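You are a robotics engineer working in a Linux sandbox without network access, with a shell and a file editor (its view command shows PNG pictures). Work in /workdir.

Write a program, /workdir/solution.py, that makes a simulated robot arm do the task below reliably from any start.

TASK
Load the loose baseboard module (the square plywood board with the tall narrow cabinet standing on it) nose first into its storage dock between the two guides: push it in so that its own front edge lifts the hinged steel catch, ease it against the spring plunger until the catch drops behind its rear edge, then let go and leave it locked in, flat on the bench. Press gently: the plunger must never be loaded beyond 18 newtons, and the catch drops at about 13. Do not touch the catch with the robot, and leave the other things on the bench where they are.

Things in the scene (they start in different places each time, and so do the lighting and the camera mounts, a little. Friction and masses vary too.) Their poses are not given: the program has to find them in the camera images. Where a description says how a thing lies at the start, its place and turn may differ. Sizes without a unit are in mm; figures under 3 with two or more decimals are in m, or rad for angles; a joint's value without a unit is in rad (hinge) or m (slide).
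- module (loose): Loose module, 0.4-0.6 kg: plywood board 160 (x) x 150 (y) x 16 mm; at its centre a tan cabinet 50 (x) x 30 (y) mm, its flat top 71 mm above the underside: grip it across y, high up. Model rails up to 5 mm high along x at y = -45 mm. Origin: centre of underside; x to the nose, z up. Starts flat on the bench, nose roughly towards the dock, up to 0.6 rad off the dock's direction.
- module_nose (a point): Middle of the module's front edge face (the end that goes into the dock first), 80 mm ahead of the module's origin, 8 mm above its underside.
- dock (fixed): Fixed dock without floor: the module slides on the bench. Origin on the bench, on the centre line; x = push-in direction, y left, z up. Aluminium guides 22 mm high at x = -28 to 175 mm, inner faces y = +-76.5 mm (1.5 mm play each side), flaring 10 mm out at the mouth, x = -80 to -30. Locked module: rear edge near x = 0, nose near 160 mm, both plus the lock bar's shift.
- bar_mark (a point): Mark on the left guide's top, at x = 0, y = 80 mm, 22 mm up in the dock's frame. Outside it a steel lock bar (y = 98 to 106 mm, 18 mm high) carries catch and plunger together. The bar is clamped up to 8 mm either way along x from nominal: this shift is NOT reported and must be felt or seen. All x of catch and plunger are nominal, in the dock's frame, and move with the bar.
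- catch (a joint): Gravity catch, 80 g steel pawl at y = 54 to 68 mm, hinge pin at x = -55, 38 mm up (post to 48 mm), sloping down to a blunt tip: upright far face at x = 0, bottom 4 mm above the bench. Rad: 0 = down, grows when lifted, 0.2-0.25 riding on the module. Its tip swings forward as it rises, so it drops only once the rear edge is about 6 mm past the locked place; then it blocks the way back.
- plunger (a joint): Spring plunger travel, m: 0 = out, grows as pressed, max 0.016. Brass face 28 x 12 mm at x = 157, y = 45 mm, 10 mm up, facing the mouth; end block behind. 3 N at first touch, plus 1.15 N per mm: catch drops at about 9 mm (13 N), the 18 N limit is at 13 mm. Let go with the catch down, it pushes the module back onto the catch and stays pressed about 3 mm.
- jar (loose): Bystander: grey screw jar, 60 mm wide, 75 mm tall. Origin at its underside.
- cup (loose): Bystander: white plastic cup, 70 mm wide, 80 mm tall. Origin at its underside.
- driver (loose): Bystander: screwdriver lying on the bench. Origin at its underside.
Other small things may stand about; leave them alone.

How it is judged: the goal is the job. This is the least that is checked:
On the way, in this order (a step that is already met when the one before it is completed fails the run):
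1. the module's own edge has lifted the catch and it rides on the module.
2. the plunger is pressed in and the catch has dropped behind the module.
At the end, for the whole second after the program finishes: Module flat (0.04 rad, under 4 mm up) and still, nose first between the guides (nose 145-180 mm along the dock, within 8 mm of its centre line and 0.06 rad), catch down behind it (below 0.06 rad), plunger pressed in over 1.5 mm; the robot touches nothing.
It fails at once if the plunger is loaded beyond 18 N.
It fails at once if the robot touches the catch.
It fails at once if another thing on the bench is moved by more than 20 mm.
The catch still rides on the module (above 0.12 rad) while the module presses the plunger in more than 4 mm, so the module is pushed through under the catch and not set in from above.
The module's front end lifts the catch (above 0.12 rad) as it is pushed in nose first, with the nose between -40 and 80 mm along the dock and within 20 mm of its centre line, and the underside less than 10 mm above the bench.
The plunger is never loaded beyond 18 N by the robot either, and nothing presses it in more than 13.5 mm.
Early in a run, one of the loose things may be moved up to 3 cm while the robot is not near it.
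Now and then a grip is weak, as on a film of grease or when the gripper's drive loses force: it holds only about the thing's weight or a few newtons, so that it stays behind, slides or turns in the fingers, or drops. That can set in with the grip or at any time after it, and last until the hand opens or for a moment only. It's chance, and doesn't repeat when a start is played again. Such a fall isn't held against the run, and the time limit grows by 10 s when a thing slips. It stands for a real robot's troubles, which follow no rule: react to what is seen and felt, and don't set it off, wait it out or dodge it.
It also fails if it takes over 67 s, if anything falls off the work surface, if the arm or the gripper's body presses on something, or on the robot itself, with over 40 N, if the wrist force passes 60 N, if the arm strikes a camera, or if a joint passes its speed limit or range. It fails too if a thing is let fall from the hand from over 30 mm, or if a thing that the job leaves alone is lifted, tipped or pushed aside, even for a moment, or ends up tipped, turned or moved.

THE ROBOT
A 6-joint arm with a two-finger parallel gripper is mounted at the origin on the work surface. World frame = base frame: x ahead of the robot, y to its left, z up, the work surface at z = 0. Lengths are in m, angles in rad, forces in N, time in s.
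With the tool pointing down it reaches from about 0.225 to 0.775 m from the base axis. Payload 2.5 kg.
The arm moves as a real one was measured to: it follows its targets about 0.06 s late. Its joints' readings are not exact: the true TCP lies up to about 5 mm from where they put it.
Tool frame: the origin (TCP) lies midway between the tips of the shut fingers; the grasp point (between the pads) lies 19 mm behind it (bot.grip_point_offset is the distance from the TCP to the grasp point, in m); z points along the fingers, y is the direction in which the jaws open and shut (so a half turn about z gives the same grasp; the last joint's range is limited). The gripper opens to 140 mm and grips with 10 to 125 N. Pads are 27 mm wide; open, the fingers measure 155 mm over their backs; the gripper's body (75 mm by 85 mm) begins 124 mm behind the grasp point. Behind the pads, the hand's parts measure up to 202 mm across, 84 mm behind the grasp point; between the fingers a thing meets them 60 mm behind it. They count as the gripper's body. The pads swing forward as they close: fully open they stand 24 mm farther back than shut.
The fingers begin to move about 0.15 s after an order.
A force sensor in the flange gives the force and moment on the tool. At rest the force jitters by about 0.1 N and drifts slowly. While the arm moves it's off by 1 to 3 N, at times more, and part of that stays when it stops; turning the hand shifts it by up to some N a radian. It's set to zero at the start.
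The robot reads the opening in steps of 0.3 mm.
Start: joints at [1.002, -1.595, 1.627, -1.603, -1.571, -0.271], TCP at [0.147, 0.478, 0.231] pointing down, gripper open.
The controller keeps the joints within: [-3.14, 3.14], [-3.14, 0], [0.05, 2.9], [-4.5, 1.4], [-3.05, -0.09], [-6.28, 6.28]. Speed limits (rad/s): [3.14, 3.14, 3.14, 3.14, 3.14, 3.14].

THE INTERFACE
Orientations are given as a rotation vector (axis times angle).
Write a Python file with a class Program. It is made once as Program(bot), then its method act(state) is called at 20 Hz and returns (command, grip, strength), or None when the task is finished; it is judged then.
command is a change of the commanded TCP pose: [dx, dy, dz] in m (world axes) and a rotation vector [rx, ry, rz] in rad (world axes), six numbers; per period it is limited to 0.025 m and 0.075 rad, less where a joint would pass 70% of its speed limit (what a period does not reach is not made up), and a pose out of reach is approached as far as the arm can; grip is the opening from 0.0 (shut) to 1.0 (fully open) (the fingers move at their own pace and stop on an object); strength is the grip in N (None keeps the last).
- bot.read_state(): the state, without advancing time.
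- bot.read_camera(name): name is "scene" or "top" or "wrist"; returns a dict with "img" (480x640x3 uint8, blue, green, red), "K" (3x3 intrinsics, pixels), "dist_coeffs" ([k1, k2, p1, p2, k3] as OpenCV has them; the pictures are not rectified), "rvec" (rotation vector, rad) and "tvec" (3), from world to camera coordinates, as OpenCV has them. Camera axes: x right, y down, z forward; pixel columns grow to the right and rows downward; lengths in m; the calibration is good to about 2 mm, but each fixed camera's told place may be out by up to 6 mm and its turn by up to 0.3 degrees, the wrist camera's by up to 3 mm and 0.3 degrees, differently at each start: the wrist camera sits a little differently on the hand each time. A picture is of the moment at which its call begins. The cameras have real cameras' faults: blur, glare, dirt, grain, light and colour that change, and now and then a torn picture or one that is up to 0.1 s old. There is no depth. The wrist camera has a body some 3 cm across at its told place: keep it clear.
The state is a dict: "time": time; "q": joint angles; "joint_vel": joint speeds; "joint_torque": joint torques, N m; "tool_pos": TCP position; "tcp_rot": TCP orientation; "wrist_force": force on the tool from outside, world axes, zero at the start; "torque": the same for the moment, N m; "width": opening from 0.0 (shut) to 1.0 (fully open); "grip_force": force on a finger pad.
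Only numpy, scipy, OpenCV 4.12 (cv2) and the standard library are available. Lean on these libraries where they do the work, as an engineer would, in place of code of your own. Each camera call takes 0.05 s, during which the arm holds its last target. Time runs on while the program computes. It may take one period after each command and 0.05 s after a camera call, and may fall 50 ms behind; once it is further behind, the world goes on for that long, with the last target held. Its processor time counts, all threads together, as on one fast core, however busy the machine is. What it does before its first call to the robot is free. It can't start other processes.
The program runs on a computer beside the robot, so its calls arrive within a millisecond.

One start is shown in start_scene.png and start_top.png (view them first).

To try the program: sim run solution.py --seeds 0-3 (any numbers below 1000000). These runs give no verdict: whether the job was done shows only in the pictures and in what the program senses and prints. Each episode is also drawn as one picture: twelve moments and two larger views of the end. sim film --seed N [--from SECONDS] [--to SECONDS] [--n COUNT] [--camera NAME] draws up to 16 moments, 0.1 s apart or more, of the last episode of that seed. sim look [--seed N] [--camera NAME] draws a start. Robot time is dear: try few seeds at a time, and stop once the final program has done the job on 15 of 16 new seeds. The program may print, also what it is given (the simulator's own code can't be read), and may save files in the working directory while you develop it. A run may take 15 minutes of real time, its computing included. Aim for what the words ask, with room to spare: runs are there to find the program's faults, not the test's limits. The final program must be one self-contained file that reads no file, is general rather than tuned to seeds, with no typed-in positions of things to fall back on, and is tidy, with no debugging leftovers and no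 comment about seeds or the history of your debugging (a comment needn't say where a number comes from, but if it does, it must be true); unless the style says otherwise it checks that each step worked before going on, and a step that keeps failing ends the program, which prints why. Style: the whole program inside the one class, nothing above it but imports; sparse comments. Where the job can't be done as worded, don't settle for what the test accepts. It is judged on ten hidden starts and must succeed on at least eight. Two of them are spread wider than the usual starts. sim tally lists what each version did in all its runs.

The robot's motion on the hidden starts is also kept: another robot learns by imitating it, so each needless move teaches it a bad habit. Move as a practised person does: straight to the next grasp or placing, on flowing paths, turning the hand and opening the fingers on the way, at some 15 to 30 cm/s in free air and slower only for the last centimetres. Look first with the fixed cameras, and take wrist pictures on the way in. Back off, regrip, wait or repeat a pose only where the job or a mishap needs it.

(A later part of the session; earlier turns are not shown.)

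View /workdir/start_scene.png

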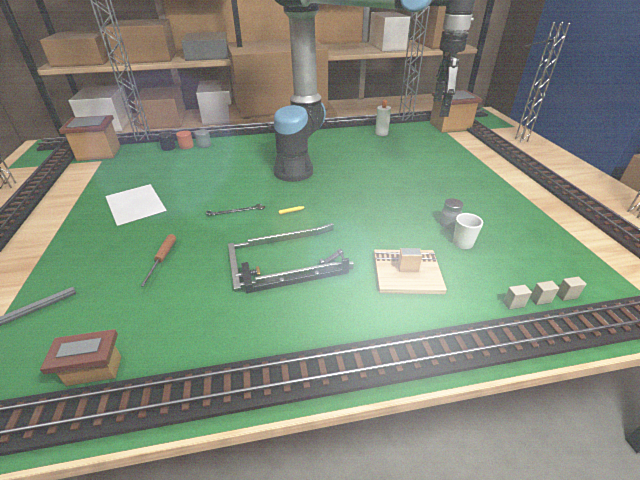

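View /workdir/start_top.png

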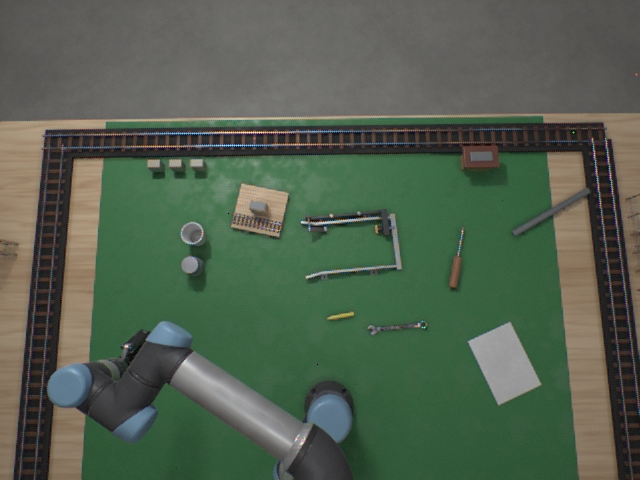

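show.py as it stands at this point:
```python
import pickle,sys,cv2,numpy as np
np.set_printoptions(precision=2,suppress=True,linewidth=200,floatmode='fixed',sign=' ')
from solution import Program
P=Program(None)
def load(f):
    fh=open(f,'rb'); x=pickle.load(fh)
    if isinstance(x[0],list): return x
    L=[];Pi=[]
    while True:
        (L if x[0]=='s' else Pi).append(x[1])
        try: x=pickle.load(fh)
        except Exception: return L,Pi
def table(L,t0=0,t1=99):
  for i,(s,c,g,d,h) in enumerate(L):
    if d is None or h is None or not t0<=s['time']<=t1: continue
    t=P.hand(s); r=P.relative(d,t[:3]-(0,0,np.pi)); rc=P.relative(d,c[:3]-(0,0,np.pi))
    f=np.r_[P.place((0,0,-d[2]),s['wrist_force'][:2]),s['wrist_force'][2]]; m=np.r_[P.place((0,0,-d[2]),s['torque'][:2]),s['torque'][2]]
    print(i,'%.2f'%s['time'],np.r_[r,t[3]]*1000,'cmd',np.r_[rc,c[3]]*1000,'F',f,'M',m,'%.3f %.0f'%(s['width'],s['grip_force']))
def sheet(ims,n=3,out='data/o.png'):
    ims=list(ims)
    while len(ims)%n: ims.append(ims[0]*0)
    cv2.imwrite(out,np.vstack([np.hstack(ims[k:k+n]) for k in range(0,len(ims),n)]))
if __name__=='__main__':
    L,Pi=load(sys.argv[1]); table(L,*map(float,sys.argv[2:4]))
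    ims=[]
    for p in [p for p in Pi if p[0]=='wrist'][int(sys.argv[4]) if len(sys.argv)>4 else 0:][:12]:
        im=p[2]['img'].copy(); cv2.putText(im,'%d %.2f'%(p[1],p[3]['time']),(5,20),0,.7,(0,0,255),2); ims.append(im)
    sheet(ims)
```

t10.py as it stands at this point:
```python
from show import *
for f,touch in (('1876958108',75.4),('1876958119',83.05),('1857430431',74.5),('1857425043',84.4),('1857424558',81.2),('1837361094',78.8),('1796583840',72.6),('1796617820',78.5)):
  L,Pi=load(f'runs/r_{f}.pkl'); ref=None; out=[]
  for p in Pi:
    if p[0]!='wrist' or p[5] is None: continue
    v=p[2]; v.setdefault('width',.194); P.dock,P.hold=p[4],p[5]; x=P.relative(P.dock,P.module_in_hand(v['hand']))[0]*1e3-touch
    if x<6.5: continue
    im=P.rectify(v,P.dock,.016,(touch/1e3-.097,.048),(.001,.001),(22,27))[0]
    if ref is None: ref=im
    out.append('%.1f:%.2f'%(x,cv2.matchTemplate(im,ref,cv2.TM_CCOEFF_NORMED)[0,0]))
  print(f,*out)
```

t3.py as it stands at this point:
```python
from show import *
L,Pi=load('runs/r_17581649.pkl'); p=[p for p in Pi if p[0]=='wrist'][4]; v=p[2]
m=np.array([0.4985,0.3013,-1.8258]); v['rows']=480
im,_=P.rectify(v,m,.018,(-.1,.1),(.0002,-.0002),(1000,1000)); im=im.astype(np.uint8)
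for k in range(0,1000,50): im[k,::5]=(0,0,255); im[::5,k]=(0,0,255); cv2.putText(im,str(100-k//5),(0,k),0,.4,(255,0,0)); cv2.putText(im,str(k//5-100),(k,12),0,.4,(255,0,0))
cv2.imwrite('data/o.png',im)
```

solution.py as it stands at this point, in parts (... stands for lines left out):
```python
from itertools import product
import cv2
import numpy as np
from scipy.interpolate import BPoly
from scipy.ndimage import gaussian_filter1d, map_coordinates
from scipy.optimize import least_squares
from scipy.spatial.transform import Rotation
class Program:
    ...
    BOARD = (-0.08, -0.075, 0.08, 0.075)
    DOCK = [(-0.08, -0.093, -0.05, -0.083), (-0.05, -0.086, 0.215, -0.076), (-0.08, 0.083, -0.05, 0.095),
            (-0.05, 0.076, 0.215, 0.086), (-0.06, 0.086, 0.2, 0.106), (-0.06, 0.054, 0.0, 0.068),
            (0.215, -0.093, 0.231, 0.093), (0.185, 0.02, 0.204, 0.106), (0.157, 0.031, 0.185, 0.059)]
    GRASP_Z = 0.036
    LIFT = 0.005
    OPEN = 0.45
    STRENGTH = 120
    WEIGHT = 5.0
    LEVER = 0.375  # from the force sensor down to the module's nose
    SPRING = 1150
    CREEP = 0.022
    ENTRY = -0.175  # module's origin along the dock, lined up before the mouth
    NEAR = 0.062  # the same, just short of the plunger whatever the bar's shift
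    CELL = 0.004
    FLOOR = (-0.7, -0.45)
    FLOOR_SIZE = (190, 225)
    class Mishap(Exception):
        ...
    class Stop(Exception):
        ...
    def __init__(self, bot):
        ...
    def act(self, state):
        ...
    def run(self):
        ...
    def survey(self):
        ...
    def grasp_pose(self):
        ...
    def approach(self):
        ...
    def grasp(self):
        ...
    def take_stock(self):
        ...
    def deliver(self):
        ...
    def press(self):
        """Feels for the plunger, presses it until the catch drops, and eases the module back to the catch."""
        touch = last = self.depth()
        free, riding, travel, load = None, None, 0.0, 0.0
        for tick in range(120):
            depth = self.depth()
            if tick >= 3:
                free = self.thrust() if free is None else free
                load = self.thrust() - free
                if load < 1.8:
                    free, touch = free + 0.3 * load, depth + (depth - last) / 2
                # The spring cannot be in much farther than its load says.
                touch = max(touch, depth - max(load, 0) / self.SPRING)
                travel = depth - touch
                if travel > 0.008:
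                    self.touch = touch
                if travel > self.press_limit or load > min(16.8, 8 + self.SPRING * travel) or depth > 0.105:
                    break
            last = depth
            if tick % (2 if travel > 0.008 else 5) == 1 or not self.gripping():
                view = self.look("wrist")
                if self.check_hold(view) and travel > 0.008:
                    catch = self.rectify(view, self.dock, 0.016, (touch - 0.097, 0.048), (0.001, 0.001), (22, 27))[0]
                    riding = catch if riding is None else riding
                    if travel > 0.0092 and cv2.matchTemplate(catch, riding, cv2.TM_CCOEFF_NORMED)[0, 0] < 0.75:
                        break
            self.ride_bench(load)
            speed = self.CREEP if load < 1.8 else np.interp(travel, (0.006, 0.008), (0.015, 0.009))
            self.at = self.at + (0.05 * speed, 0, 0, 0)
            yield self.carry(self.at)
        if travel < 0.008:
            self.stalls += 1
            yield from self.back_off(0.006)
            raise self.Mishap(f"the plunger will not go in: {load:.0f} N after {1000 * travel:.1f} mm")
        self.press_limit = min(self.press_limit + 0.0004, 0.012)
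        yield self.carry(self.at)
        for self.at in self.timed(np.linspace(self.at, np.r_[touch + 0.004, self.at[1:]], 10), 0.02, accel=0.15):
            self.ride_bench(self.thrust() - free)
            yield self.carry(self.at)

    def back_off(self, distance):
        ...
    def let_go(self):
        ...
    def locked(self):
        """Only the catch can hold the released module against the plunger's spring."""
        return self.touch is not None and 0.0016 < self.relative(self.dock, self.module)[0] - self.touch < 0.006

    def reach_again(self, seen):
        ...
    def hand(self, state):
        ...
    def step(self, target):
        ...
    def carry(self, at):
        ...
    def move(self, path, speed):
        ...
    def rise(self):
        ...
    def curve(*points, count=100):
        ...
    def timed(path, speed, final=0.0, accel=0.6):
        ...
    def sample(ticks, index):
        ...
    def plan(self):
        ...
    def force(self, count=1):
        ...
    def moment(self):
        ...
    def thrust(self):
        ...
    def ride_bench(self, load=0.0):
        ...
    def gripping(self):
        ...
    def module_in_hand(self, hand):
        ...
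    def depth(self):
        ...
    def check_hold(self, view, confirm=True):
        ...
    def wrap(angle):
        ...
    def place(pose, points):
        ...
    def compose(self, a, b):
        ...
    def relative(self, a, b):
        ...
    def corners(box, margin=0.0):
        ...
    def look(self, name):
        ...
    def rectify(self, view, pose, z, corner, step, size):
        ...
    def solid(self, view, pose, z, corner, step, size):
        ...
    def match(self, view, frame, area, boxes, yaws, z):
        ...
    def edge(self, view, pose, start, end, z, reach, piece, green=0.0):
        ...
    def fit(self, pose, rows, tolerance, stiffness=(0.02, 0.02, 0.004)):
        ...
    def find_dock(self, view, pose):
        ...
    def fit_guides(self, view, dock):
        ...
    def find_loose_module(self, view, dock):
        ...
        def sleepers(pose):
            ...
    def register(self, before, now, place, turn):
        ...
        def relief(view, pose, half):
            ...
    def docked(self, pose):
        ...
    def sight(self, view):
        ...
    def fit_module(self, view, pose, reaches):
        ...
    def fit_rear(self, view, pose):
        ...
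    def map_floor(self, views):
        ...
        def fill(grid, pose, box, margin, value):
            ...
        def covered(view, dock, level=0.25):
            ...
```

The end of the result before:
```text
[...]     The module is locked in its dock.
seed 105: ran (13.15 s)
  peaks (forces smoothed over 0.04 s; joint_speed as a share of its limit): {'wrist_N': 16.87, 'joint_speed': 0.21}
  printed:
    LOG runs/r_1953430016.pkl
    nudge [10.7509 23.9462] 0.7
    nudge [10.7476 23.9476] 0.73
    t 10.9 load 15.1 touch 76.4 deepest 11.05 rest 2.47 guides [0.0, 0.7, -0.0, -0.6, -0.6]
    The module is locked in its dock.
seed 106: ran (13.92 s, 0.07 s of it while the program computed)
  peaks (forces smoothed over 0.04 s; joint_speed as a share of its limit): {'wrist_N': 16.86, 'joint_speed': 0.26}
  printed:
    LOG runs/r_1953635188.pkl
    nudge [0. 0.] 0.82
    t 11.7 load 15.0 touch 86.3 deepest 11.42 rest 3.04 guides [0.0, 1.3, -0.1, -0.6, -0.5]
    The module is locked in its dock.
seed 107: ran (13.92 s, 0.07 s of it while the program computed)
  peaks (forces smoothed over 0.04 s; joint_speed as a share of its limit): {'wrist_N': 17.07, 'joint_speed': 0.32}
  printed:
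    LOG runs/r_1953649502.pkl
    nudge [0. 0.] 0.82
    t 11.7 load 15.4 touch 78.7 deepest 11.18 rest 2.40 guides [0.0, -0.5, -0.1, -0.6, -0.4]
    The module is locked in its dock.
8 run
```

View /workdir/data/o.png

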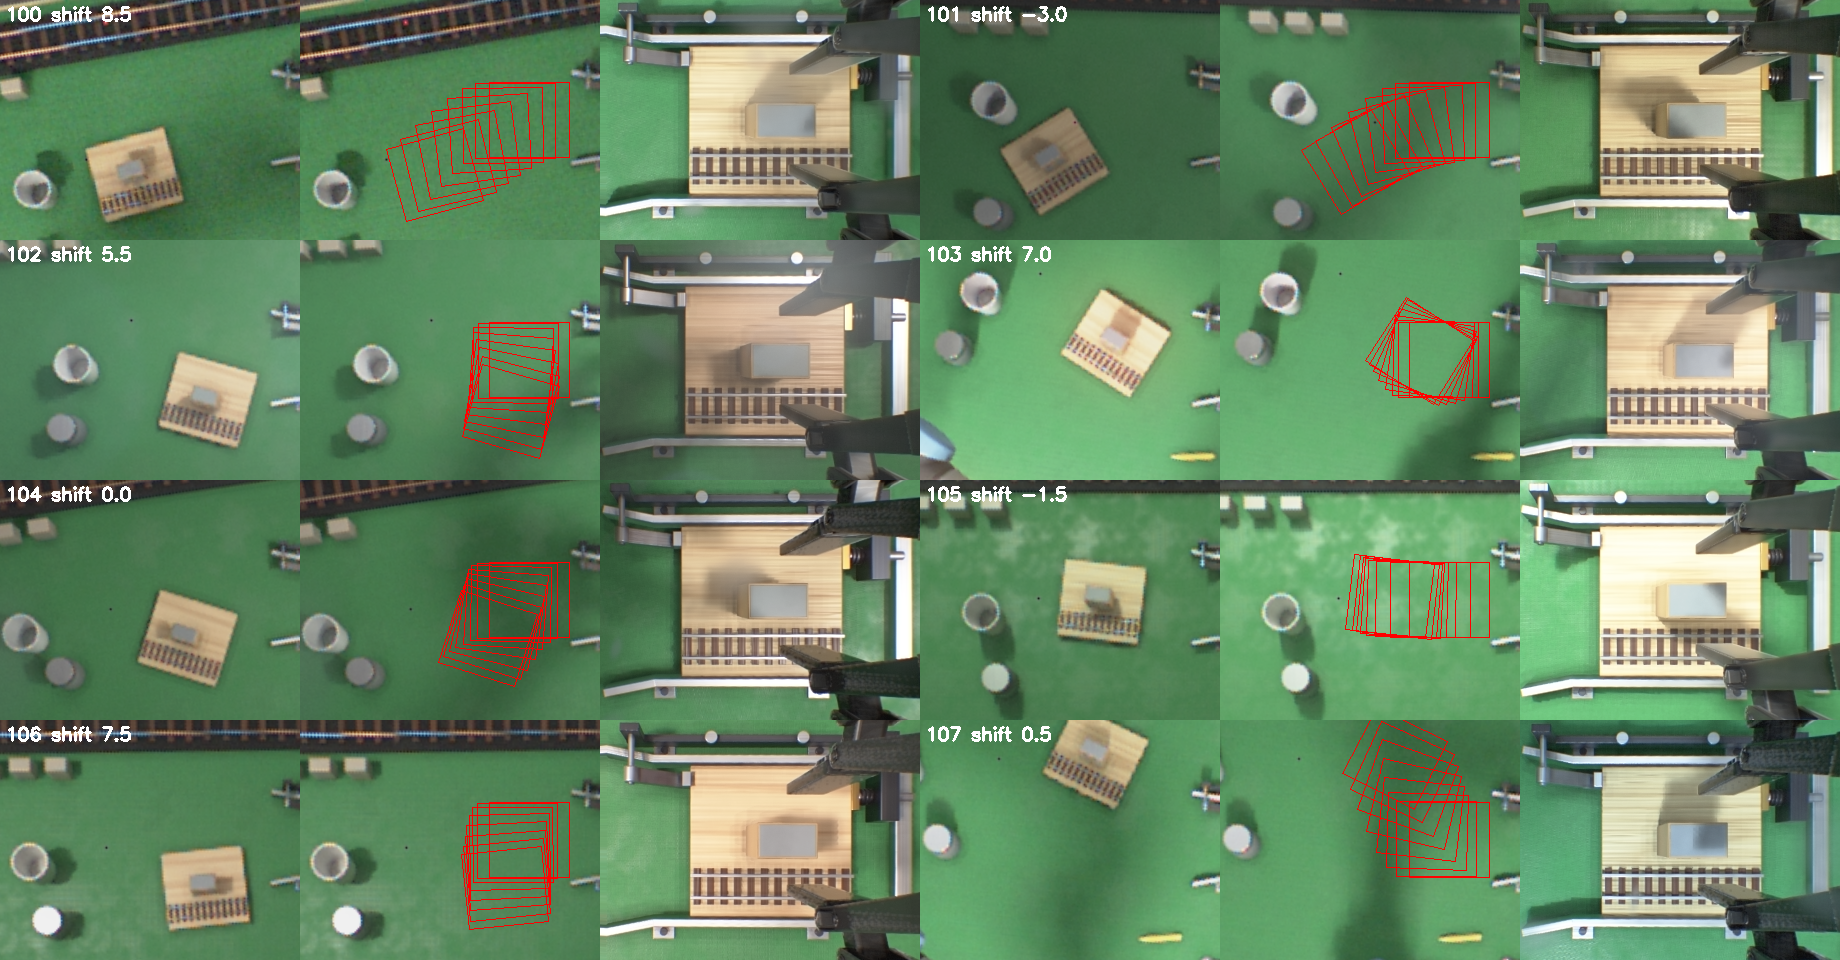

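```bash
cd /workdir; sed -i 's/0.0016 < self.relative/0.0013 < self.relative/; s/+ 0.0004, 0.012)/+ 0.0004, 0.0116)/' solution.py; python3 - <<'E'
from show import *
im=np.full((900,1400,3),255,np.uint8)
for k,f in enumerate(('1947947059','1947949937','1953649502')):
    L,Pi=load(f'runs/r_{f}.pkl'); t=np.array([l[0]['time'] for l in L]); p=np.array([l[0]['tool_pos'] for l in L]); y=np.unwrap([P.hand(l[0])[2] for l in L])
    v=np.linalg.norm(np.diff(p,axis=0),axis=1)/np.diff(t); b=290+300*k
    for s in (0,.1,.2,.3): cv2.line(im,(0,int(b-s*900)),(1400,int(b-s*900)),(220,220,220))
    for s in range(14): cv2.line(im,(s*100,b),(s*100,b-8),(0,0,0))
    cv2.polylines(im,[np.int32(np.c_[t[1:]*100,b-v*900])],False,(0,0,255),2); cv2.polylines(im,[np.int32(np.c_[t*100,b-p[:,2]*900])],False,(255,0,0)); cv2.polylines(im,[np.int32(np.c_[t*100,b-y*100])],False,(0,150,0))
cv2.imwrite('data/o.png',im)
E
cat solution.py; python3 -m pyflakes solution.py
```

View /workdir/data/o.png

```text
from itertools import product

import cv2
import numpy as np
from scipy.interpolate import BPoly
from scipy.ndimage import gaussian_filter1d, map_coordinates
from scipy.optimize import least_squares
from scipy.spatial.transform import Rotation


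class Program:
    """Loads the module into its dock. Poses on the bench are (x, y, yaw); the hand's is (x, y, yaw, z)."""

    BOARD = (-0.08, -0.075, 0.08, 0.075)
    DOCK = [(-0.08, -0.093, -0.05, -0.083), (-0.05, -0.086, 0.215, -0.076), (-0.08, 0.083, -0.05, 0.095),
            (-0.05, 0.076, 0.215, 0.086), (-0.06, 0.086, 0.2, 0.106), (-0.06, 0.054, 0.0, 0.068),
            (0.215, -0.093, 0.231, 0.093), (0.185, 0.02, 0.204, 0.106), (0.157, 0.031, 0.185, 0.059)]
    GRASP_Z = 0.036
    LIFT = 0.005
    OPEN = 0.45
    STRENGTH = 120
    WEIGHT = 5.0
    LEVER = 0.375  # from the force sensor down to the module's nose
    SPRING = 1150
    CREEP = 0.022
    ENTRY = -0.175  # module's origin along the dock, lined up before the mouth
    NEAR = 0.062  # the same, just short of the plunger whatever the bar's shift
    CELL = 0.004
    FLOOR = (-0.7, -0.45)
    FLOOR_SIZE = (190, 225)

    class Mishap(Exception):
        """A step did not work and is worth another try."""

    class Stop(Exception):
        """The job cannot go on."""

    def __init__(self, bot):
        cv2.setNumThreads(1)
        self.bot = bot
        self.grip = self.OPEN
        self.forces = []
        self.floor = None
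        self.press_limit = 0.0112
        self.stalls = 0
        self.touch = None  # the module's place along the dock where it meets the plunger
        self.job = self.run()

    def act(self, state):
        self.state = state
        self.forces.append(state["wrist_force"])
        try:
            return next(self.job, None)
        except self.Stop as reason:
            print("Stopped:", reason)
            return None

    # The job

    def run(self):
        self.target = self.hand(self.state)
        self.survey()
        yield from self.approach()
        for grasps in range(1, 9):
            try:
                yield from self.grasp()
                yield from self.deliver()
                yield from self.press()
                trouble = "the catch does not hold the module"
            except self.Mishap as mishap:
                trouble = mishap
            seen = yield from self.let_go()
            if seen and self.locked():
                yield from self.rise()
                print("The module is locked in its dock.")
                return
            if grasps == 8 or self.stalls == 2:
                yield from self.rise()
                raise self.Stop(f"{trouble} (after {grasps} grasps)")
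            print("Gripping again:", trouble)
            yield from self.reach_again(seen)

    def survey(self):
        """Finds dock and module from above, in two pictures that agree."""
        last = None
        for _ in range(12):
            top = self.look("top")
            dock = self.find_dock(top, last and last[0])
            module = None if dock is None else self.find_loose_module(top, dock)
            found = None if module is None else np.array([dock, module])
            if found is not None and last and (np.abs(found - last) < (0.003, 0.003, 0.02)).all():
                self.dock, self.module = (found + last) / 2
                self.first = {"top": top, "scene": [self.look("scene") for _ in range(2)], "dock": self.dock, "module": self.module}
                return
            last = None if found is None else list(found)
        raise self.Stop("dock and module cannot both be made out")

    def grasp_pose(self):
        return np.r_[self.module[:2], self.target[2] + self.wrap(self.module[2] + np.pi - self.target[2]), self.GRASP_Z]

    def approach(self):
        """Comes down over the cabinet, correcting from wrist pictures on the way."""
        goal = self.grasp_pose()
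        up = np.array([0, 0, 0, min(0.17, self.target[3] - goal[3])])
        over = np.r_[0.55 * self.target[:3] + 0.45 * goal[:3], self.target[3]]
        path = self.curve(self.target, over, goal + up, goal + up / 2, goal)
        ticks = self.timed(path, np.interp(path[:, 3], (0.04, 0.09, 0.16), (0.08, 0.14, 0.28)))
        shift, index, pace = np.zeros(4), 0.0, 1.0
        marks, sightings, looks, since, sure = [0.17, 0.135, 0.11], 0, 0, 3, False
        while index < len(ticks) - 1:
            height = ticks[int(index), 3]
            due = any(height < mark for mark in marks)
            if since >= 3 and (due or height < 0.11 and not sure):
                marks, looks, since = [mark for mark in marks if mark < height], looks + 1, 0
                if looks > 14:
                    raise self.Stop("the wrist camera cannot make out the module")
                seen = self.sight(self.look("wrist"))
                sure = seen is not None and sightings > 0 and np.hypot(*(seen - self.module)[:2]) < 0.006
                if seen is not None:
                    self.module, sightings = seen, sightings + 1
            since += 1
            error = self.grasp_pose() - goal - shift
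            shift += np.clip(0.3 * error, -0.005, 0.005) * (1, 1, 0, 0) + (0, 0, 0.3 * error[2], 0)
            wait = height < 0.1 and (marks or not sure or np.hypot(*error[:2]) > 0.006)
            pace = np.clip(pace + (-0.5 if wait else 0.25), 0, 1)
            index += pace
            yield self.step(self.sample(ticks, index) + shift)

    def grasp(self):
        self.grip = 0.0
        yield self.step(self.target)
        if self.floor is None:
            self.take_stock()
        self.route = self.plan()
        yield self.step(self.target)
        self.bias = self.force() - (0, 0, self.WEIGHT)
        for _ in range(12):
            if self.gripping():
                break
            yield self.step(self.target)
        else:
            raise self.Mishap("the fingers have no firm hold of the cabinet")
        for _ in range(4):
            yield self.step(self.target)
            view = self.look("wrist")
            seen = self.fit_module(view, self.module, (0.006, 0.003))
            if seen is not None:
                self.module, self.hold = seen, self.relative(seen, view["hand"])
                self.slides, self.sink = [0.0] * 3, 0.0
                return
        raise self.Mishap("the module is not seen in the hand")

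    def take_stock(self):
        """Ties the dock to the arm's own frame by way of the module, and maps what stands on the bench."""
        last = np.zeros(2)
        for attempt in range(8):
            wrist, scene, top = (self.look(name) for name in ("wrist", "scene", "top"))
            seen = self.fit_module(wrist, self.module, (0.006, 0.003))
            if seen is None:
                continue
            before = self.first["scene"][attempt % 2]
            place = self.match(before, self.first["module"], (-0.03, -0.03, 0.03, 0.03), [self.BOARD], [0], 0.008)
            nudge, likeness = self.register(before, scene, place, seen[2] - place[2])
            offset = np.r_[(seen - self.first["module"])[:2] - nudge, 0]
            confirmed, last = np.hypot(*(nudge - last)) < 0.003, nudge
            if confirmed and likeness > 0.35 and np.hypot(*offset[:2]) < 0.03:
                twist = np.clip(seen[2] - self.first["module"][2], -0.005, 0.005)
                way = self.first["dock"] + offset - (*seen[:2], 0)
                self.module, self.dock = seen, self.compose((*seen[:2], twist), way)
                dock_in_scene = self.first["dock"] + place - self.first["module"]
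                self.map_floor([(wrist, self.dock, 1), (scene, dock_in_scene, 5), (top, self.first["dock"], 1)])
                return
        raise self.Stop("the cameras disagree about where the module is")

    def deliver(self):
        """Carries the module to the mouth and slides it in to just short of the plunger."""
        start = np.r_[self.relative(self.dock, self.module), 0]
        path = self.route + np.outer(np.linspace(1, 0, len(self.route)) ** 2, start - self.route[0])
        inside = np.interp(path[:, 0], (-0.2, -0.16, -0.135, -0.12, -0.106, -0.07, 0.02, self.NEAR),
                           (0.25, 0.09, 0.08, 0.035, 0.035, 0.15, 0.15, self.CREEP))
        speed = np.where(np.hypot(path[:, 1], 0.15 * path[:, 2]) < 0.02, inside, 0.25)
        marks, aim, since = [-0.168, -0.117, -0.11, -0.04, 0.025], self.dock, 0
        for self.at in self.timed(path, speed, final=self.CREEP * (start[0] < self.NEAR)):
            x, y, _, height = self.at
            since += 1
            entering = abs(y) < 0.007 and x > self.ENTRY and height <= self.LIFT
            due = entering and any(mark < x for mark in marks)
            light = height > 0.004 and since > 5 and self.force(3)[2] > self.bias[2] + 3
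            if due or light or not self.gripping():
                view, since = self.look("wrist"), 0
                if height < 0.02 or not self.gripping():
                    self.check_hold(view)
                if due:
                    marks = [mark for mark in marks if mark > x]
                    aim = self.fit_guides(view, aim)
            if entering and x < -0.158 and height > 0.004:
                self.bias = self.force(9)
            elif entering:
                along, _, up = self.force() - self.bias
                side = self.moment()[0] / self.LEVER
                if start[0] > self.NEAR and along > 10:
                    self.touch = self.depth() - 0.003
                    raise self.Mishap("the catch is down already")
                if along < -10 or abs(side) > 25:
                    # A corner that meets the tip of a flare twists the hand towards that guide.
                    away = -0.008 * np.sign(self.moment()[2]) if x < -0.125 else 0.0015 * np.sign(side)
                    yield from self.back_off(0.02)
                    self.dock = self.compose(aim, (0, away, 0))
                    raise self.Mishap("the module catches on the way in")
                give = (0, np.clip(0.00015 * (side - np.clip(side, -2, 2)), -0.0007, 0.0007), 0)
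                aim, self.dock = self.compose(aim, give), self.compose(self.dock, give)
                if height < 0.001 or up > 3:
                    self.ride_bench()
            self.dock = self.dock + 0.6 * (aim - self.dock)
            yield self.carry(self.at)

    def press(self):
        """Feels for the plunger, presses it until the catch drops, and eases the module back to the catch."""
        touch = last = self.depth()
        free, riding, travel, load = None, None, 0.0, 0.0
        for tick in range(120):
            depth = self.depth()
            if tick >= 3:
                free = self.thrust() if free is None else free
                load = self.thrust() - free
                if load < 1.8:
                    free, touch = free + 0.3 * load, depth + (depth - last) / 2
                # The spring cannot be in much farther than its load says.
                touch = max(touch, depth - max(load, 0) / self.SPRING)
                travel = depth - touch
                if travel > 0.008:
                    self.touch = touch
                if travel > self.press_limit or load > min(16.8, 8 + self.SPRING * travel) or depth > 0.105:
                    break
            last = depth
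            if tick % (2 if travel > 0.008 else 5) == 1 or not self.gripping():
                view = self.look("wrist")
                if self.check_hold(view) and travel > 0.008:
                    catch = self.rectify(view, self.dock, 0.016, (touch - 0.097, 0.048), (0.001, 0.001), (22, 27))[0]
                    riding = catch if riding is None else riding
                    if travel > 0.0092 and cv2.matchTemplate(catch, riding, cv2.TM_CCOEFF_NORMED)[0, 0] < 0.75:
                        break
            self.ride_bench(load)
            speed = self.CREEP if load < 1.8 else np.interp(travel, (0.006, 0.008), (0.015, 0.009))
            self.at = self.at + (0.05 * speed, 0, 0, 0)
            yield self.carry(self.at)
        if travel < 0.008:
            self.stalls += 1
            yield from self.back_off(0.006)
            raise self.Mishap(f"the plunger will not go in: {load:.0f} N after {1000 * travel:.1f} mm")
        self.press_limit = min(self.press_limit + 0.0004, 0.0116)
        yield self.carry(self.at)
        for self.at in self.timed(np.linspace(self.at, np.r_[touch + 0.004, self.at[1:]], 10), 0.02, accel=0.15):
            self.ride_bench(self.thrust() - free)
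            yield self.carry(self.at)

    def back_off(self, distance):
        stopped = np.r_[self.depth(), self.at[1:]]
        for self.at in self.timed(np.linspace(stopped, stopped - (distance, 0, 0, 0), 10), 0.08):
            yield self.carry(self.at)
        self.module = self.module_in_hand(self.target)

    def let_go(self):
        """Opens the hand and tells whether the module is seen afterwards."""
        self.grip = self.OPEN
        for _ in range(14):
            yield self.step(self.target)
            if self.state["width"] > 0.33:
                break
        for _ in range(3):
            yield self.step(self.target)
            seen = self.sight(self.look("wrist"))
            if seen is not None:
                self.module = seen
                return True
        return False

    def locked(self):
        """Only the catch can hold the released module against the plunger's spring."""
        return self.touch is not None and 0.0013 < self.relative(self.dock, self.module)[0] - self.touch < 0.006

    def reach_again(self, seen):
        goal = self.grasp_pose()
        _, aside, turn = self.relative(goal, self.target)
        if seen and abs(aside) < 0.01 and abs(turn) < 0.15 and self.target[3] < 0.06:
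            yield from self.move(np.linspace(self.target, goal, 20), 0.12)
        else:
            above = np.r_[self.target[:3], 0.17]
            yield from self.move(self.curve(self.target, above, above, np.r_[(goal[:3] + above[:3]) / 2, 0.17]), 0.25)
            yield from self.approach()

    # Motion

    def hand(self, state):
        axes = Rotation.from_rotvec(state["tcp_rot"]).as_matrix()
        return np.r_[state["tool_pos"][:2], np.arctan2(axes[1, 0], axes[0, 0]), state["tool_pos"][2]]

    def step(self, target):
        dx, dy, turn, dz = np.asarray(target) - self.target
        move = np.array([dx, dy, dz])
        move *= min(1, 0.02 / max(np.linalg.norm(move), 1e-9))
        turn = np.clip(self.wrap(turn), -0.06, 0.06)
        self.target = self.target + (move[0], move[1], turn, move[2])
        return np.r_[move, 0, 0, turn], self.grip, self.STRENGTH

    def carry(self, at):
        """The step that puts the held module at (x, y, yaw, height) in the dock's frame."""
        return self.step(np.r_[self.compose(self.compose(self.dock, at), self.hold), self.GRASP_Z + at[3] + self.sink])

    def move(self, path, speed):
        for target in self.timed(path, speed):
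            yield self.step(target)
< truncated lines 313-361 >
... paths[np.where(clear, cost, np.inf).argmin()]
            gone = np.r_[0, np.cumsum(np.linalg.norm(np.diff(path[:, :2], axis=0), axis=1))]
            path = np.c_[path, self.LIFT * np.minimum(1, gone / 0.008)]
        else:
            high = 0.105
            stops = [np.r_[start, 0], np.r_[start, high], np.r_[entry, high], np.r_[entry, self.LIFT]]
            path = np.vstack([np.linspace(a, b, 40) for a, b in zip(stops, stops[1:])])
            path = np.vstack([stops[0], gaussian_filter1d(path, 2, axis=0, mode="nearest"), stops[-1]])
        x = np.linspace(self.ENTRY, self.NEAR, 100)[1:]
        return np.vstack([path, np.c_[x, 0 * x, 0 * x, np.interp(x, (-0.16, -0.09), (self.LIFT, 0.0005))]])

    # Feel

    def force(self, count=1):
        """Median of the last readings, in the dock's axes."""
        force = np.median(self.forces[-count:], axis=0)
        return np.r_[self.place((0, 0, -self.dock[2]), force[:2]), force[2]]

    def moment(self):
        """The flange's moment in the dock's axes: a far steadier gauge of forces on the board than its force."""
        return np.r_[self.place((0, 0, -self.dock[2]), self.state["torque"][:2]), self.state["torque"][2]]

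    def thrust(self):
        """Force against the nose, up to a constant."""
        return (self.moment()[1] + 0.08 * self.force(2)[2]) / self.LEVER

    def ride_bench(self, load=0.0):
        """Lets the bench bear half the module's weight, and gives way before a thrust digs the nose in."""
        excess = self.force()[2] - self.bias[2] - self.WEIGHT / 2 - 0.2 * max(load, 0)
        self.sink = np.clip(self.sink + 0.00005 * excess, -0.003, 0.007)

    def gripping(self):
        return 0.15 < self.state["width"] < 0.25 and self.state["grip_force"] > 0.3 * self.STRENGTH

    def module_in_hand(self, hand):
        return self.compose(hand, self.relative(self.hold, np.zeros(3)))

    def depth(self):
        return self.relative(self.dock, self.module_in_hand(self.hand(self.state)))[0] + np.median(self.slides[-3:])

    def check_hold(self, view, confirm=True):
        """Tells whether the module is seen in the hand; a mishap if it has slipped."""
        expected = self.module_in_hand(view["hand"])
        seen = self.fit_rear(view, expected)
        slide, _, turn = np.zeros(3) if seen is None else self.relative(expected, seen)
        slipped = abs(slide) > 0.003 or abs(turn) > 0.03
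        if slipped and confirm:
            return self.check_hold(self.look("wrist"), False)
        if seen is not None:
            self.module = seen
            self.slides.append(slide)
        if slipped or not self.gripping():
            raise self.Mishap("the module slips in the fingers")
        return seen is not None

    # Plane geometry

    @staticmethod
    def wrap(angle):
        return (angle + np.pi) % (2 * np.pi) - np.pi

    @staticmethod
    def place(pose, points):
        c, s = np.cos(pose[2]), np.sin(pose[2])
        return np.asarray(points, float) @ np.array([[c, s], [-s, c]]) + pose[:2]

    def compose(self, a, b):
        return np.r_[self.place(a, b[:2]), a[2] + b[2]]

    def relative(self, a, b):
        return np.r_[self.place((0, 0, -a[2]), np.subtract(b[:2], a[:2])), self.wrap(b[2] - a[2])]

    @staticmethod
    def corners(box, margin=0.0):
        x0, y0, x1, y1 = np.add(box, (-margin, -margin, margin, margin))
        return np.array([(x0, y0), (x1, y0), (x1, y1), (x0, y1)])

    # Sight

    def look(self, name):
        state = self.bot.read_state()
        view = dict(self.bot.read_camera(name), name=name, hand=self.hand(state), width=state["width"])
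        view["R"] = Rotation.from_rotvec(view["rvec"]).as_matrix()
        view["eye"] = -view["R"].T @ view["tvec"]
        return view

    def rectify(self, view, pose, z, corner, step, size):
        """The plane at height z on a grid in the frame of pose, and which of its cells the camera sees."""
        origin = self.place(pose, corner)
        c, s = np.cos(pose[2]), np.sin(pose[2])
        plane = np.array([[c * step[0], -s * step[1], origin[0]], [s * step[0], c * step[1], origin[1]], [0, 0, z]])
        rays = view["R"] @ plane + np.outer(view["tvec"], [0, 0, 1])
        u, v = cv2.initUndistortRectifyMap(view["K"], view["dist_coeffs"], None, np.linalg.inv(rays), size, cv2.CV_32FC1)
        image = cv2.remap(view["img"], u, v, cv2.INTER_LINEAR, borderMode=cv2.BORDER_REPLICATE)
        seen = (u > 1) & (u < 638) & (v > 1) & (v < 478)
        if view["name"] == "wrist":
            seen &= v < np.maximum(258, 247 - 190 * view["width"] + np.abs(u - 330))  # the fingers hide the rest
        return image.astype(np.float32), seen

    def solid(self, view, pose, z, corner, step, size):
        """From 0 where the green mat shows to 1 where something covers it; 0.5 where the camera cannot tell."""
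        image, seen = self.rectify(view, pose, z, corner, (step, step), size)
        b, g, r = cv2.split(cv2.GaussianBlur(image, (0, 0), 0.8))
        green = (g - np.maximum(r, b)) / (g + 10)
        mat = max(np.percentile(green[seen], 75), 0.03) if seen.any() else 1
        return np.where(seen, 1 - np.clip(green / mat, 0, 1), 0.5).astype(np.float32), seen

    def match(self, view, frame, area, boxes, yaws, z):
        """The pose, within an area of the given frame, at which a shape made of boxes fits best."""
        step = 0.005
        n = int(np.hypot(*np.abs(boxes).reshape(-1, 2).max(0)) / step) + 5
        size = tuple(2 * (int((area[i + 2] - area[i]) / step) + 2 * n + 1) for i in (0, 1))
        solid = cv2.pyrDown(self.solid(view, frame, z, np.array(area[:2]) - n * step, step / 2, size)[0])
        results = []
        for yaw in yaws:
            shape = np.zeros((4 * n + 2, 4 * n + 2), np.float32)
            for box in boxes:
                cv2.fillConvexPoly(shape, np.int32((self.place((0, 0, yaw), self.corners(box)) / step + n) * 32), 1, shift=4)
            shape = cv2.pyrDown(shape)
            shape -= cv2.GaussianBlur(shape, (0, 0), 3)
            _, score, _, cell = cv2.minMaxLoc(cv2.matchTemplate(solid, shape, cv2.TM_CCORR))
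            results.append((score, *(np.array(area[:2]) + np.array(cell) * step), yaw))
        return self.compose(frame, max(results)[1:])

    def edge(self, view, pose, start, end, z, reach, piece, green=0.0):
        """Where red less some green falls off to the right of a line: rows of point, normal and offset."""
        start, along = np.array(start), np.subtract(end, start)
        length = np.hypot(*along)
        along /= length
        frame = self.compose(pose, np.r_[start, np.arctan2(along[1], along[0])])
        step = np.linalg.norm(view["eye"] - np.r_[frame[:2], z]) / view["K"][0, 0] / 2
        count, half = max(1, round(length / piece)), int(reach / step) + 3
        pitch = length / count / 8
        image, seen = self.rectify(view, frame, z, (pitch / 2, half * step), (pitch, -step), (count * 8, 2 * half + 1))
        profile = (image[..., 2] - green * image[..., 1]).reshape(-1, count, 8).mean(2)
        fall = -gaussian_filter1d(profile, 1.5, axis=0, order=1, mode="nearest") * seen.reshape(-1, count, 8).all(2)
        i, j = fall[1:-1].argmax(0) + 1, np.arange(count)
        before, peak, after = fall[i - 1, j], fall[i, j], fall[i + 1, j]
        offset = (i - half + 0.5 * (before - after) / np.minimum(before - 2 * peak + after, -1e-6)) * step
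        good = (peak > 1.0) & (peak >= np.maximum(before, after)) & seen[half].reshape(count, 8).all(1)
        points = start + np.outer((j + 0.5) * length / count, along)
        return np.c_[points, np.tile((along[1], -along[0]), (count, 1)), offset][good]

    def fit(self, pose, rows, tolerance, stiffness=(0.02, 0.02, 0.004)):
        """The pose, allowing for some error in width, that best explains edge offsets, and the rows that agree."""
        x, y, nx, ny, offset = rows.T
        design = np.vstack([np.c_[nx, ny, x * ny - y * nx, ny * np.sign(y)], np.diag([*stiffness, 0.3])]) / tolerance
        wanted = np.r_[offset, np.zeros(4)] / tolerance
        shift = np.zeros(4)
        for loss in ("soft_l1", "cauchy"):
            shift = least_squares(lambda p: design @ p - wanted, shift, lambda p: design.copy(), loss=loss,
                                  x_scale=(0.001, 0.001, 0.01, 0.001), ftol=1e-3).x
        return self.compose(pose, shift), rows[np.abs(design @ shift - wanted)[:-4] < 2]

    def find_dock(self, view, pose):
        if pose is None:
            boxes = np.subtract(self.DOCK, (0.075, 0, 0.075, 0))
            pose = self.match(view, np.zeros(3), (0.2, -0.5, 0.78, 0.5), boxes, np.arange(-np.pi, np.pi, 0.105), 0.015)
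            pose = self.match(view, pose, (-0.015, -0.015, 0.016, 0.016), boxes, np.linspace(-0.08, 0.08, 9), 0.015)
            pose = self.compose(pose, (-0.075, 0, 0))
        bars = [((-0.005, 0.0805), (0.125, 0.0805), 0.022, 0.004), ((-0.005, -0.0805), (0.125, -0.0805), 0.022, 0.004),
                ((-0.078, -0.0901), (-0.034, -0.0813), 0.022, 0.004), ((0.223, -0.07), (0.223, 0.01), 0.012, 0.008)]
        for reach in (0.009, 0.004):
            rows = []
            for a, b, z, half in bars:
                side = np.array([b[1] - a[1], a[0] - b[0]])
                side *= half / np.hypot(*side)
                rows += [self.edge(view, pose, a + side, b + side, z, reach, 0.015),
                         self.edge(view, pose, b - side, a - side, z, reach, 0.015)]
            pose, agreed = self.fit(pose, np.vstack(rows), 0.001)
        return pose if len(agreed) >= 26 else None

    def fit_guides(self, view, dock):
        """The dock's centre line, from the outer edges of the guides beside the module."""
        lines = [((-0.079, 0.0943), (-0.033, 0.0851)), ((-0.005, 0.0845), (0.125, 0.0845))]
        pose = dock
        for reach in (0.007, 0.0025):
            rows = [self.edge(view, pose, (a[0], -a[1]), (b[0], -b[1]), 0.022, reach, 0.004) for a, b in lines]
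            rows += [self.edge(view, pose, b, a, 0.022, reach, 0.004) for a, b in lines]
            pose, agreed = self.fit(pose, np.vstack(rows), 0.0005, (10, 0.02, 0.1))
        return pose if min(np.sum(agreed[:, 1] > 0), np.sum(agreed[:, 1] < 0)) >= 2 else dock

    def find_loose_module(self, view, dock):
        """The board is nearly square: the sleepers of its rails tell which edge is the nose."""
        def sleepers(pose):
            strip = self.rectify(view, pose, 0.018, (-0.07, -0.057), (0.002, 0.002), (70, 12))[0]
            return np.abs(np.diff(strip[..., 2].mean(0))).mean()

        pose = self.match(view, dock, (-0.62, -0.35, -0.12, 0.35), [self.BOARD], np.arange(-0.75, 0.8, 0.075), 0.008)
        turns = [pose + (0, 0, quarter * np.pi / 2) for quarter in (-1, 0, 1)]
        pose = max((turn for turn in turns if abs(self.relative(dock, turn)[2]) < 1.4), key=sleepers)
        return self.fit_module(view, pose, (0.012, 0.005))

    def register(self, before, now, place, turn):
        """How far the module was nudged between two pictures of one fixed camera, and how alike they are."""
        def relief(view, pose, half):
            image = self.rectify(view, pose, 0.016, (-half / 1000,) * 2, (0.001, 0.001), (2 * half, 2 * half))[0]
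            red = np.log(image[..., 2] + 20)
            return np.tanh(8 * (cv2.GaussianBlur(red, (0, 0), 2) - cv2.GaussianBlur(red, (0, 0), 7)))

        turned = place + (0, 0, turn)
        score = cv2.matchTemplate(relief(now, turned, 135), relief(before, place, 95), cv2.TM_CCOEFF_NORMED)
        _, likeness, _, cell = cv2.minMaxLoc(score)
        return self.place((0, 0, turned[2]), (np.array(cell) - 40) / 1000), likeness

    def docked(self, pose):
        return self.relative(self.dock, pose)[0] > -0.11

    def sight(self, view):
        if self.docked(self.module):
            return self.fit_rear(view, self.module)
        pose = self.match(view, self.module, (-0.06, -0.06, 0.06, 0.06), [self.BOARD], np.linspace(-0.3, 0.3, 7), 0.012)
        return self.fit_module(view, pose, (0.01, 0.004))

    def fit_module(self, view, pose, reaches):
        if view["name"] == "wrist" and self.docked(pose):
            return self.fit_rear(view, pose)
        corners = self.corners(self.BOARD)
        for reach in reaches:
            eye = self.relative(pose, view["eye"])[:2]
            rows = []
            for a, b in zip(corners, np.roll(corners, -1, 0)):
                middle = (a + b) / 2
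                z = 0.0 if (eye - middle) @ middle > 0 else 0.016
                rows.append(self.edge(view, pose, 0.96 * a + 0.04 * b, 0.04 * a + 0.96 * b, z, reach, 0.012, 0.7))
            pose, agreed = self.fit(pose, np.vstack(rows), 0.0006 if view["name"] == "wrist" else 0.0012)
        ends, sides = np.count_nonzero(agreed[:, 2:4], axis=0)
        return pose if ends >= 6 and sides >= 8 else None

    def fit_rear(self, view, pose):
        """The module's pose along its length and its turn, from its rear edge alone."""
        rows = self.edge(view, pose, (-0.08, 0.048), (-0.08, -0.024), 0.016, 0.055, 0.008, 0.7)
        if len(rows) < 5:
            return None
        pose = self.compose(pose, (-np.median(rows[:, 4]), 0, 0))
        rows = [self.edge(view, pose, (-0.08, a), (-0.08, b), 0.016, 0.003, 0.008, 0.7) for a, b in ((0.048, -0.024), (-0.065, -0.072))]
        pose, agreed = self.fit(pose, np.vstack(rows), 0.0004)
        return pose if len(agreed) >= 6 else None

    def map_floor(self, views):
        """Distance to the nearest obstacle, in the dock's frame. Things may have been nudged since the first look."""
        def fill(grid, pose, box, margin, value):
            cells = (self.place(pose, self.corners(box, margin)) - self.FLOOR) / self.CELL
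            cv2.fillConvexPoly(grid, np.int32(cells * 16), value, shift=4)

        def covered(view, dock, level=0.25):
            solid = self.solid(view, dock, 0.0, self.FLOOR, self.CELL, self.FLOOR_SIZE)[0]
            return cv2.morphologyEx(np.uint8(solid > level), cv2.MORPH_CLOSE, np.ones((3, 3)))

        things = covered(self.first["top"], self.first["dock"], 0.45)
        fill(things, self.relative(self.first["dock"], self.first["module"]), self.BOARD, 0.012, 0)
        fill(things, np.zeros(3), (-0.08, -0.1, 0.24, 0.11), 0.015, 0)
        things = cv2.morphologyEx(things, cv2.MORPH_OPEN, np.ones((3, 3)))
        things = cv2.dilate(things, cv2.getStructuringElement(cv2.MORPH_ELLIPSE, (17, 17)))
        for view, dock, doubt in views:
            things &= cv2.dilate(covered(view, dock), np.ones((doubt, doubt)))
        fill(things, self.relative(self.dock, self.module), self.BOARD, 0.006, 0)
        fill(things, np.zeros(3), (-0.08, -0.1, 0.24, 0.11), 0.015, 0)
        things = cv2.morphologyEx(things, cv2.MORPH_OPEN, np.ones((3, 3)))
        for box in self.DOCK:
            fill(things, np.zeros(3), box, 0.0, 1)
        self.floor = self.CELL * cv2.distanceTransform(1 - things, cv2.DIST_L2, cv2.DIST_MASK_PRECISE)
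```

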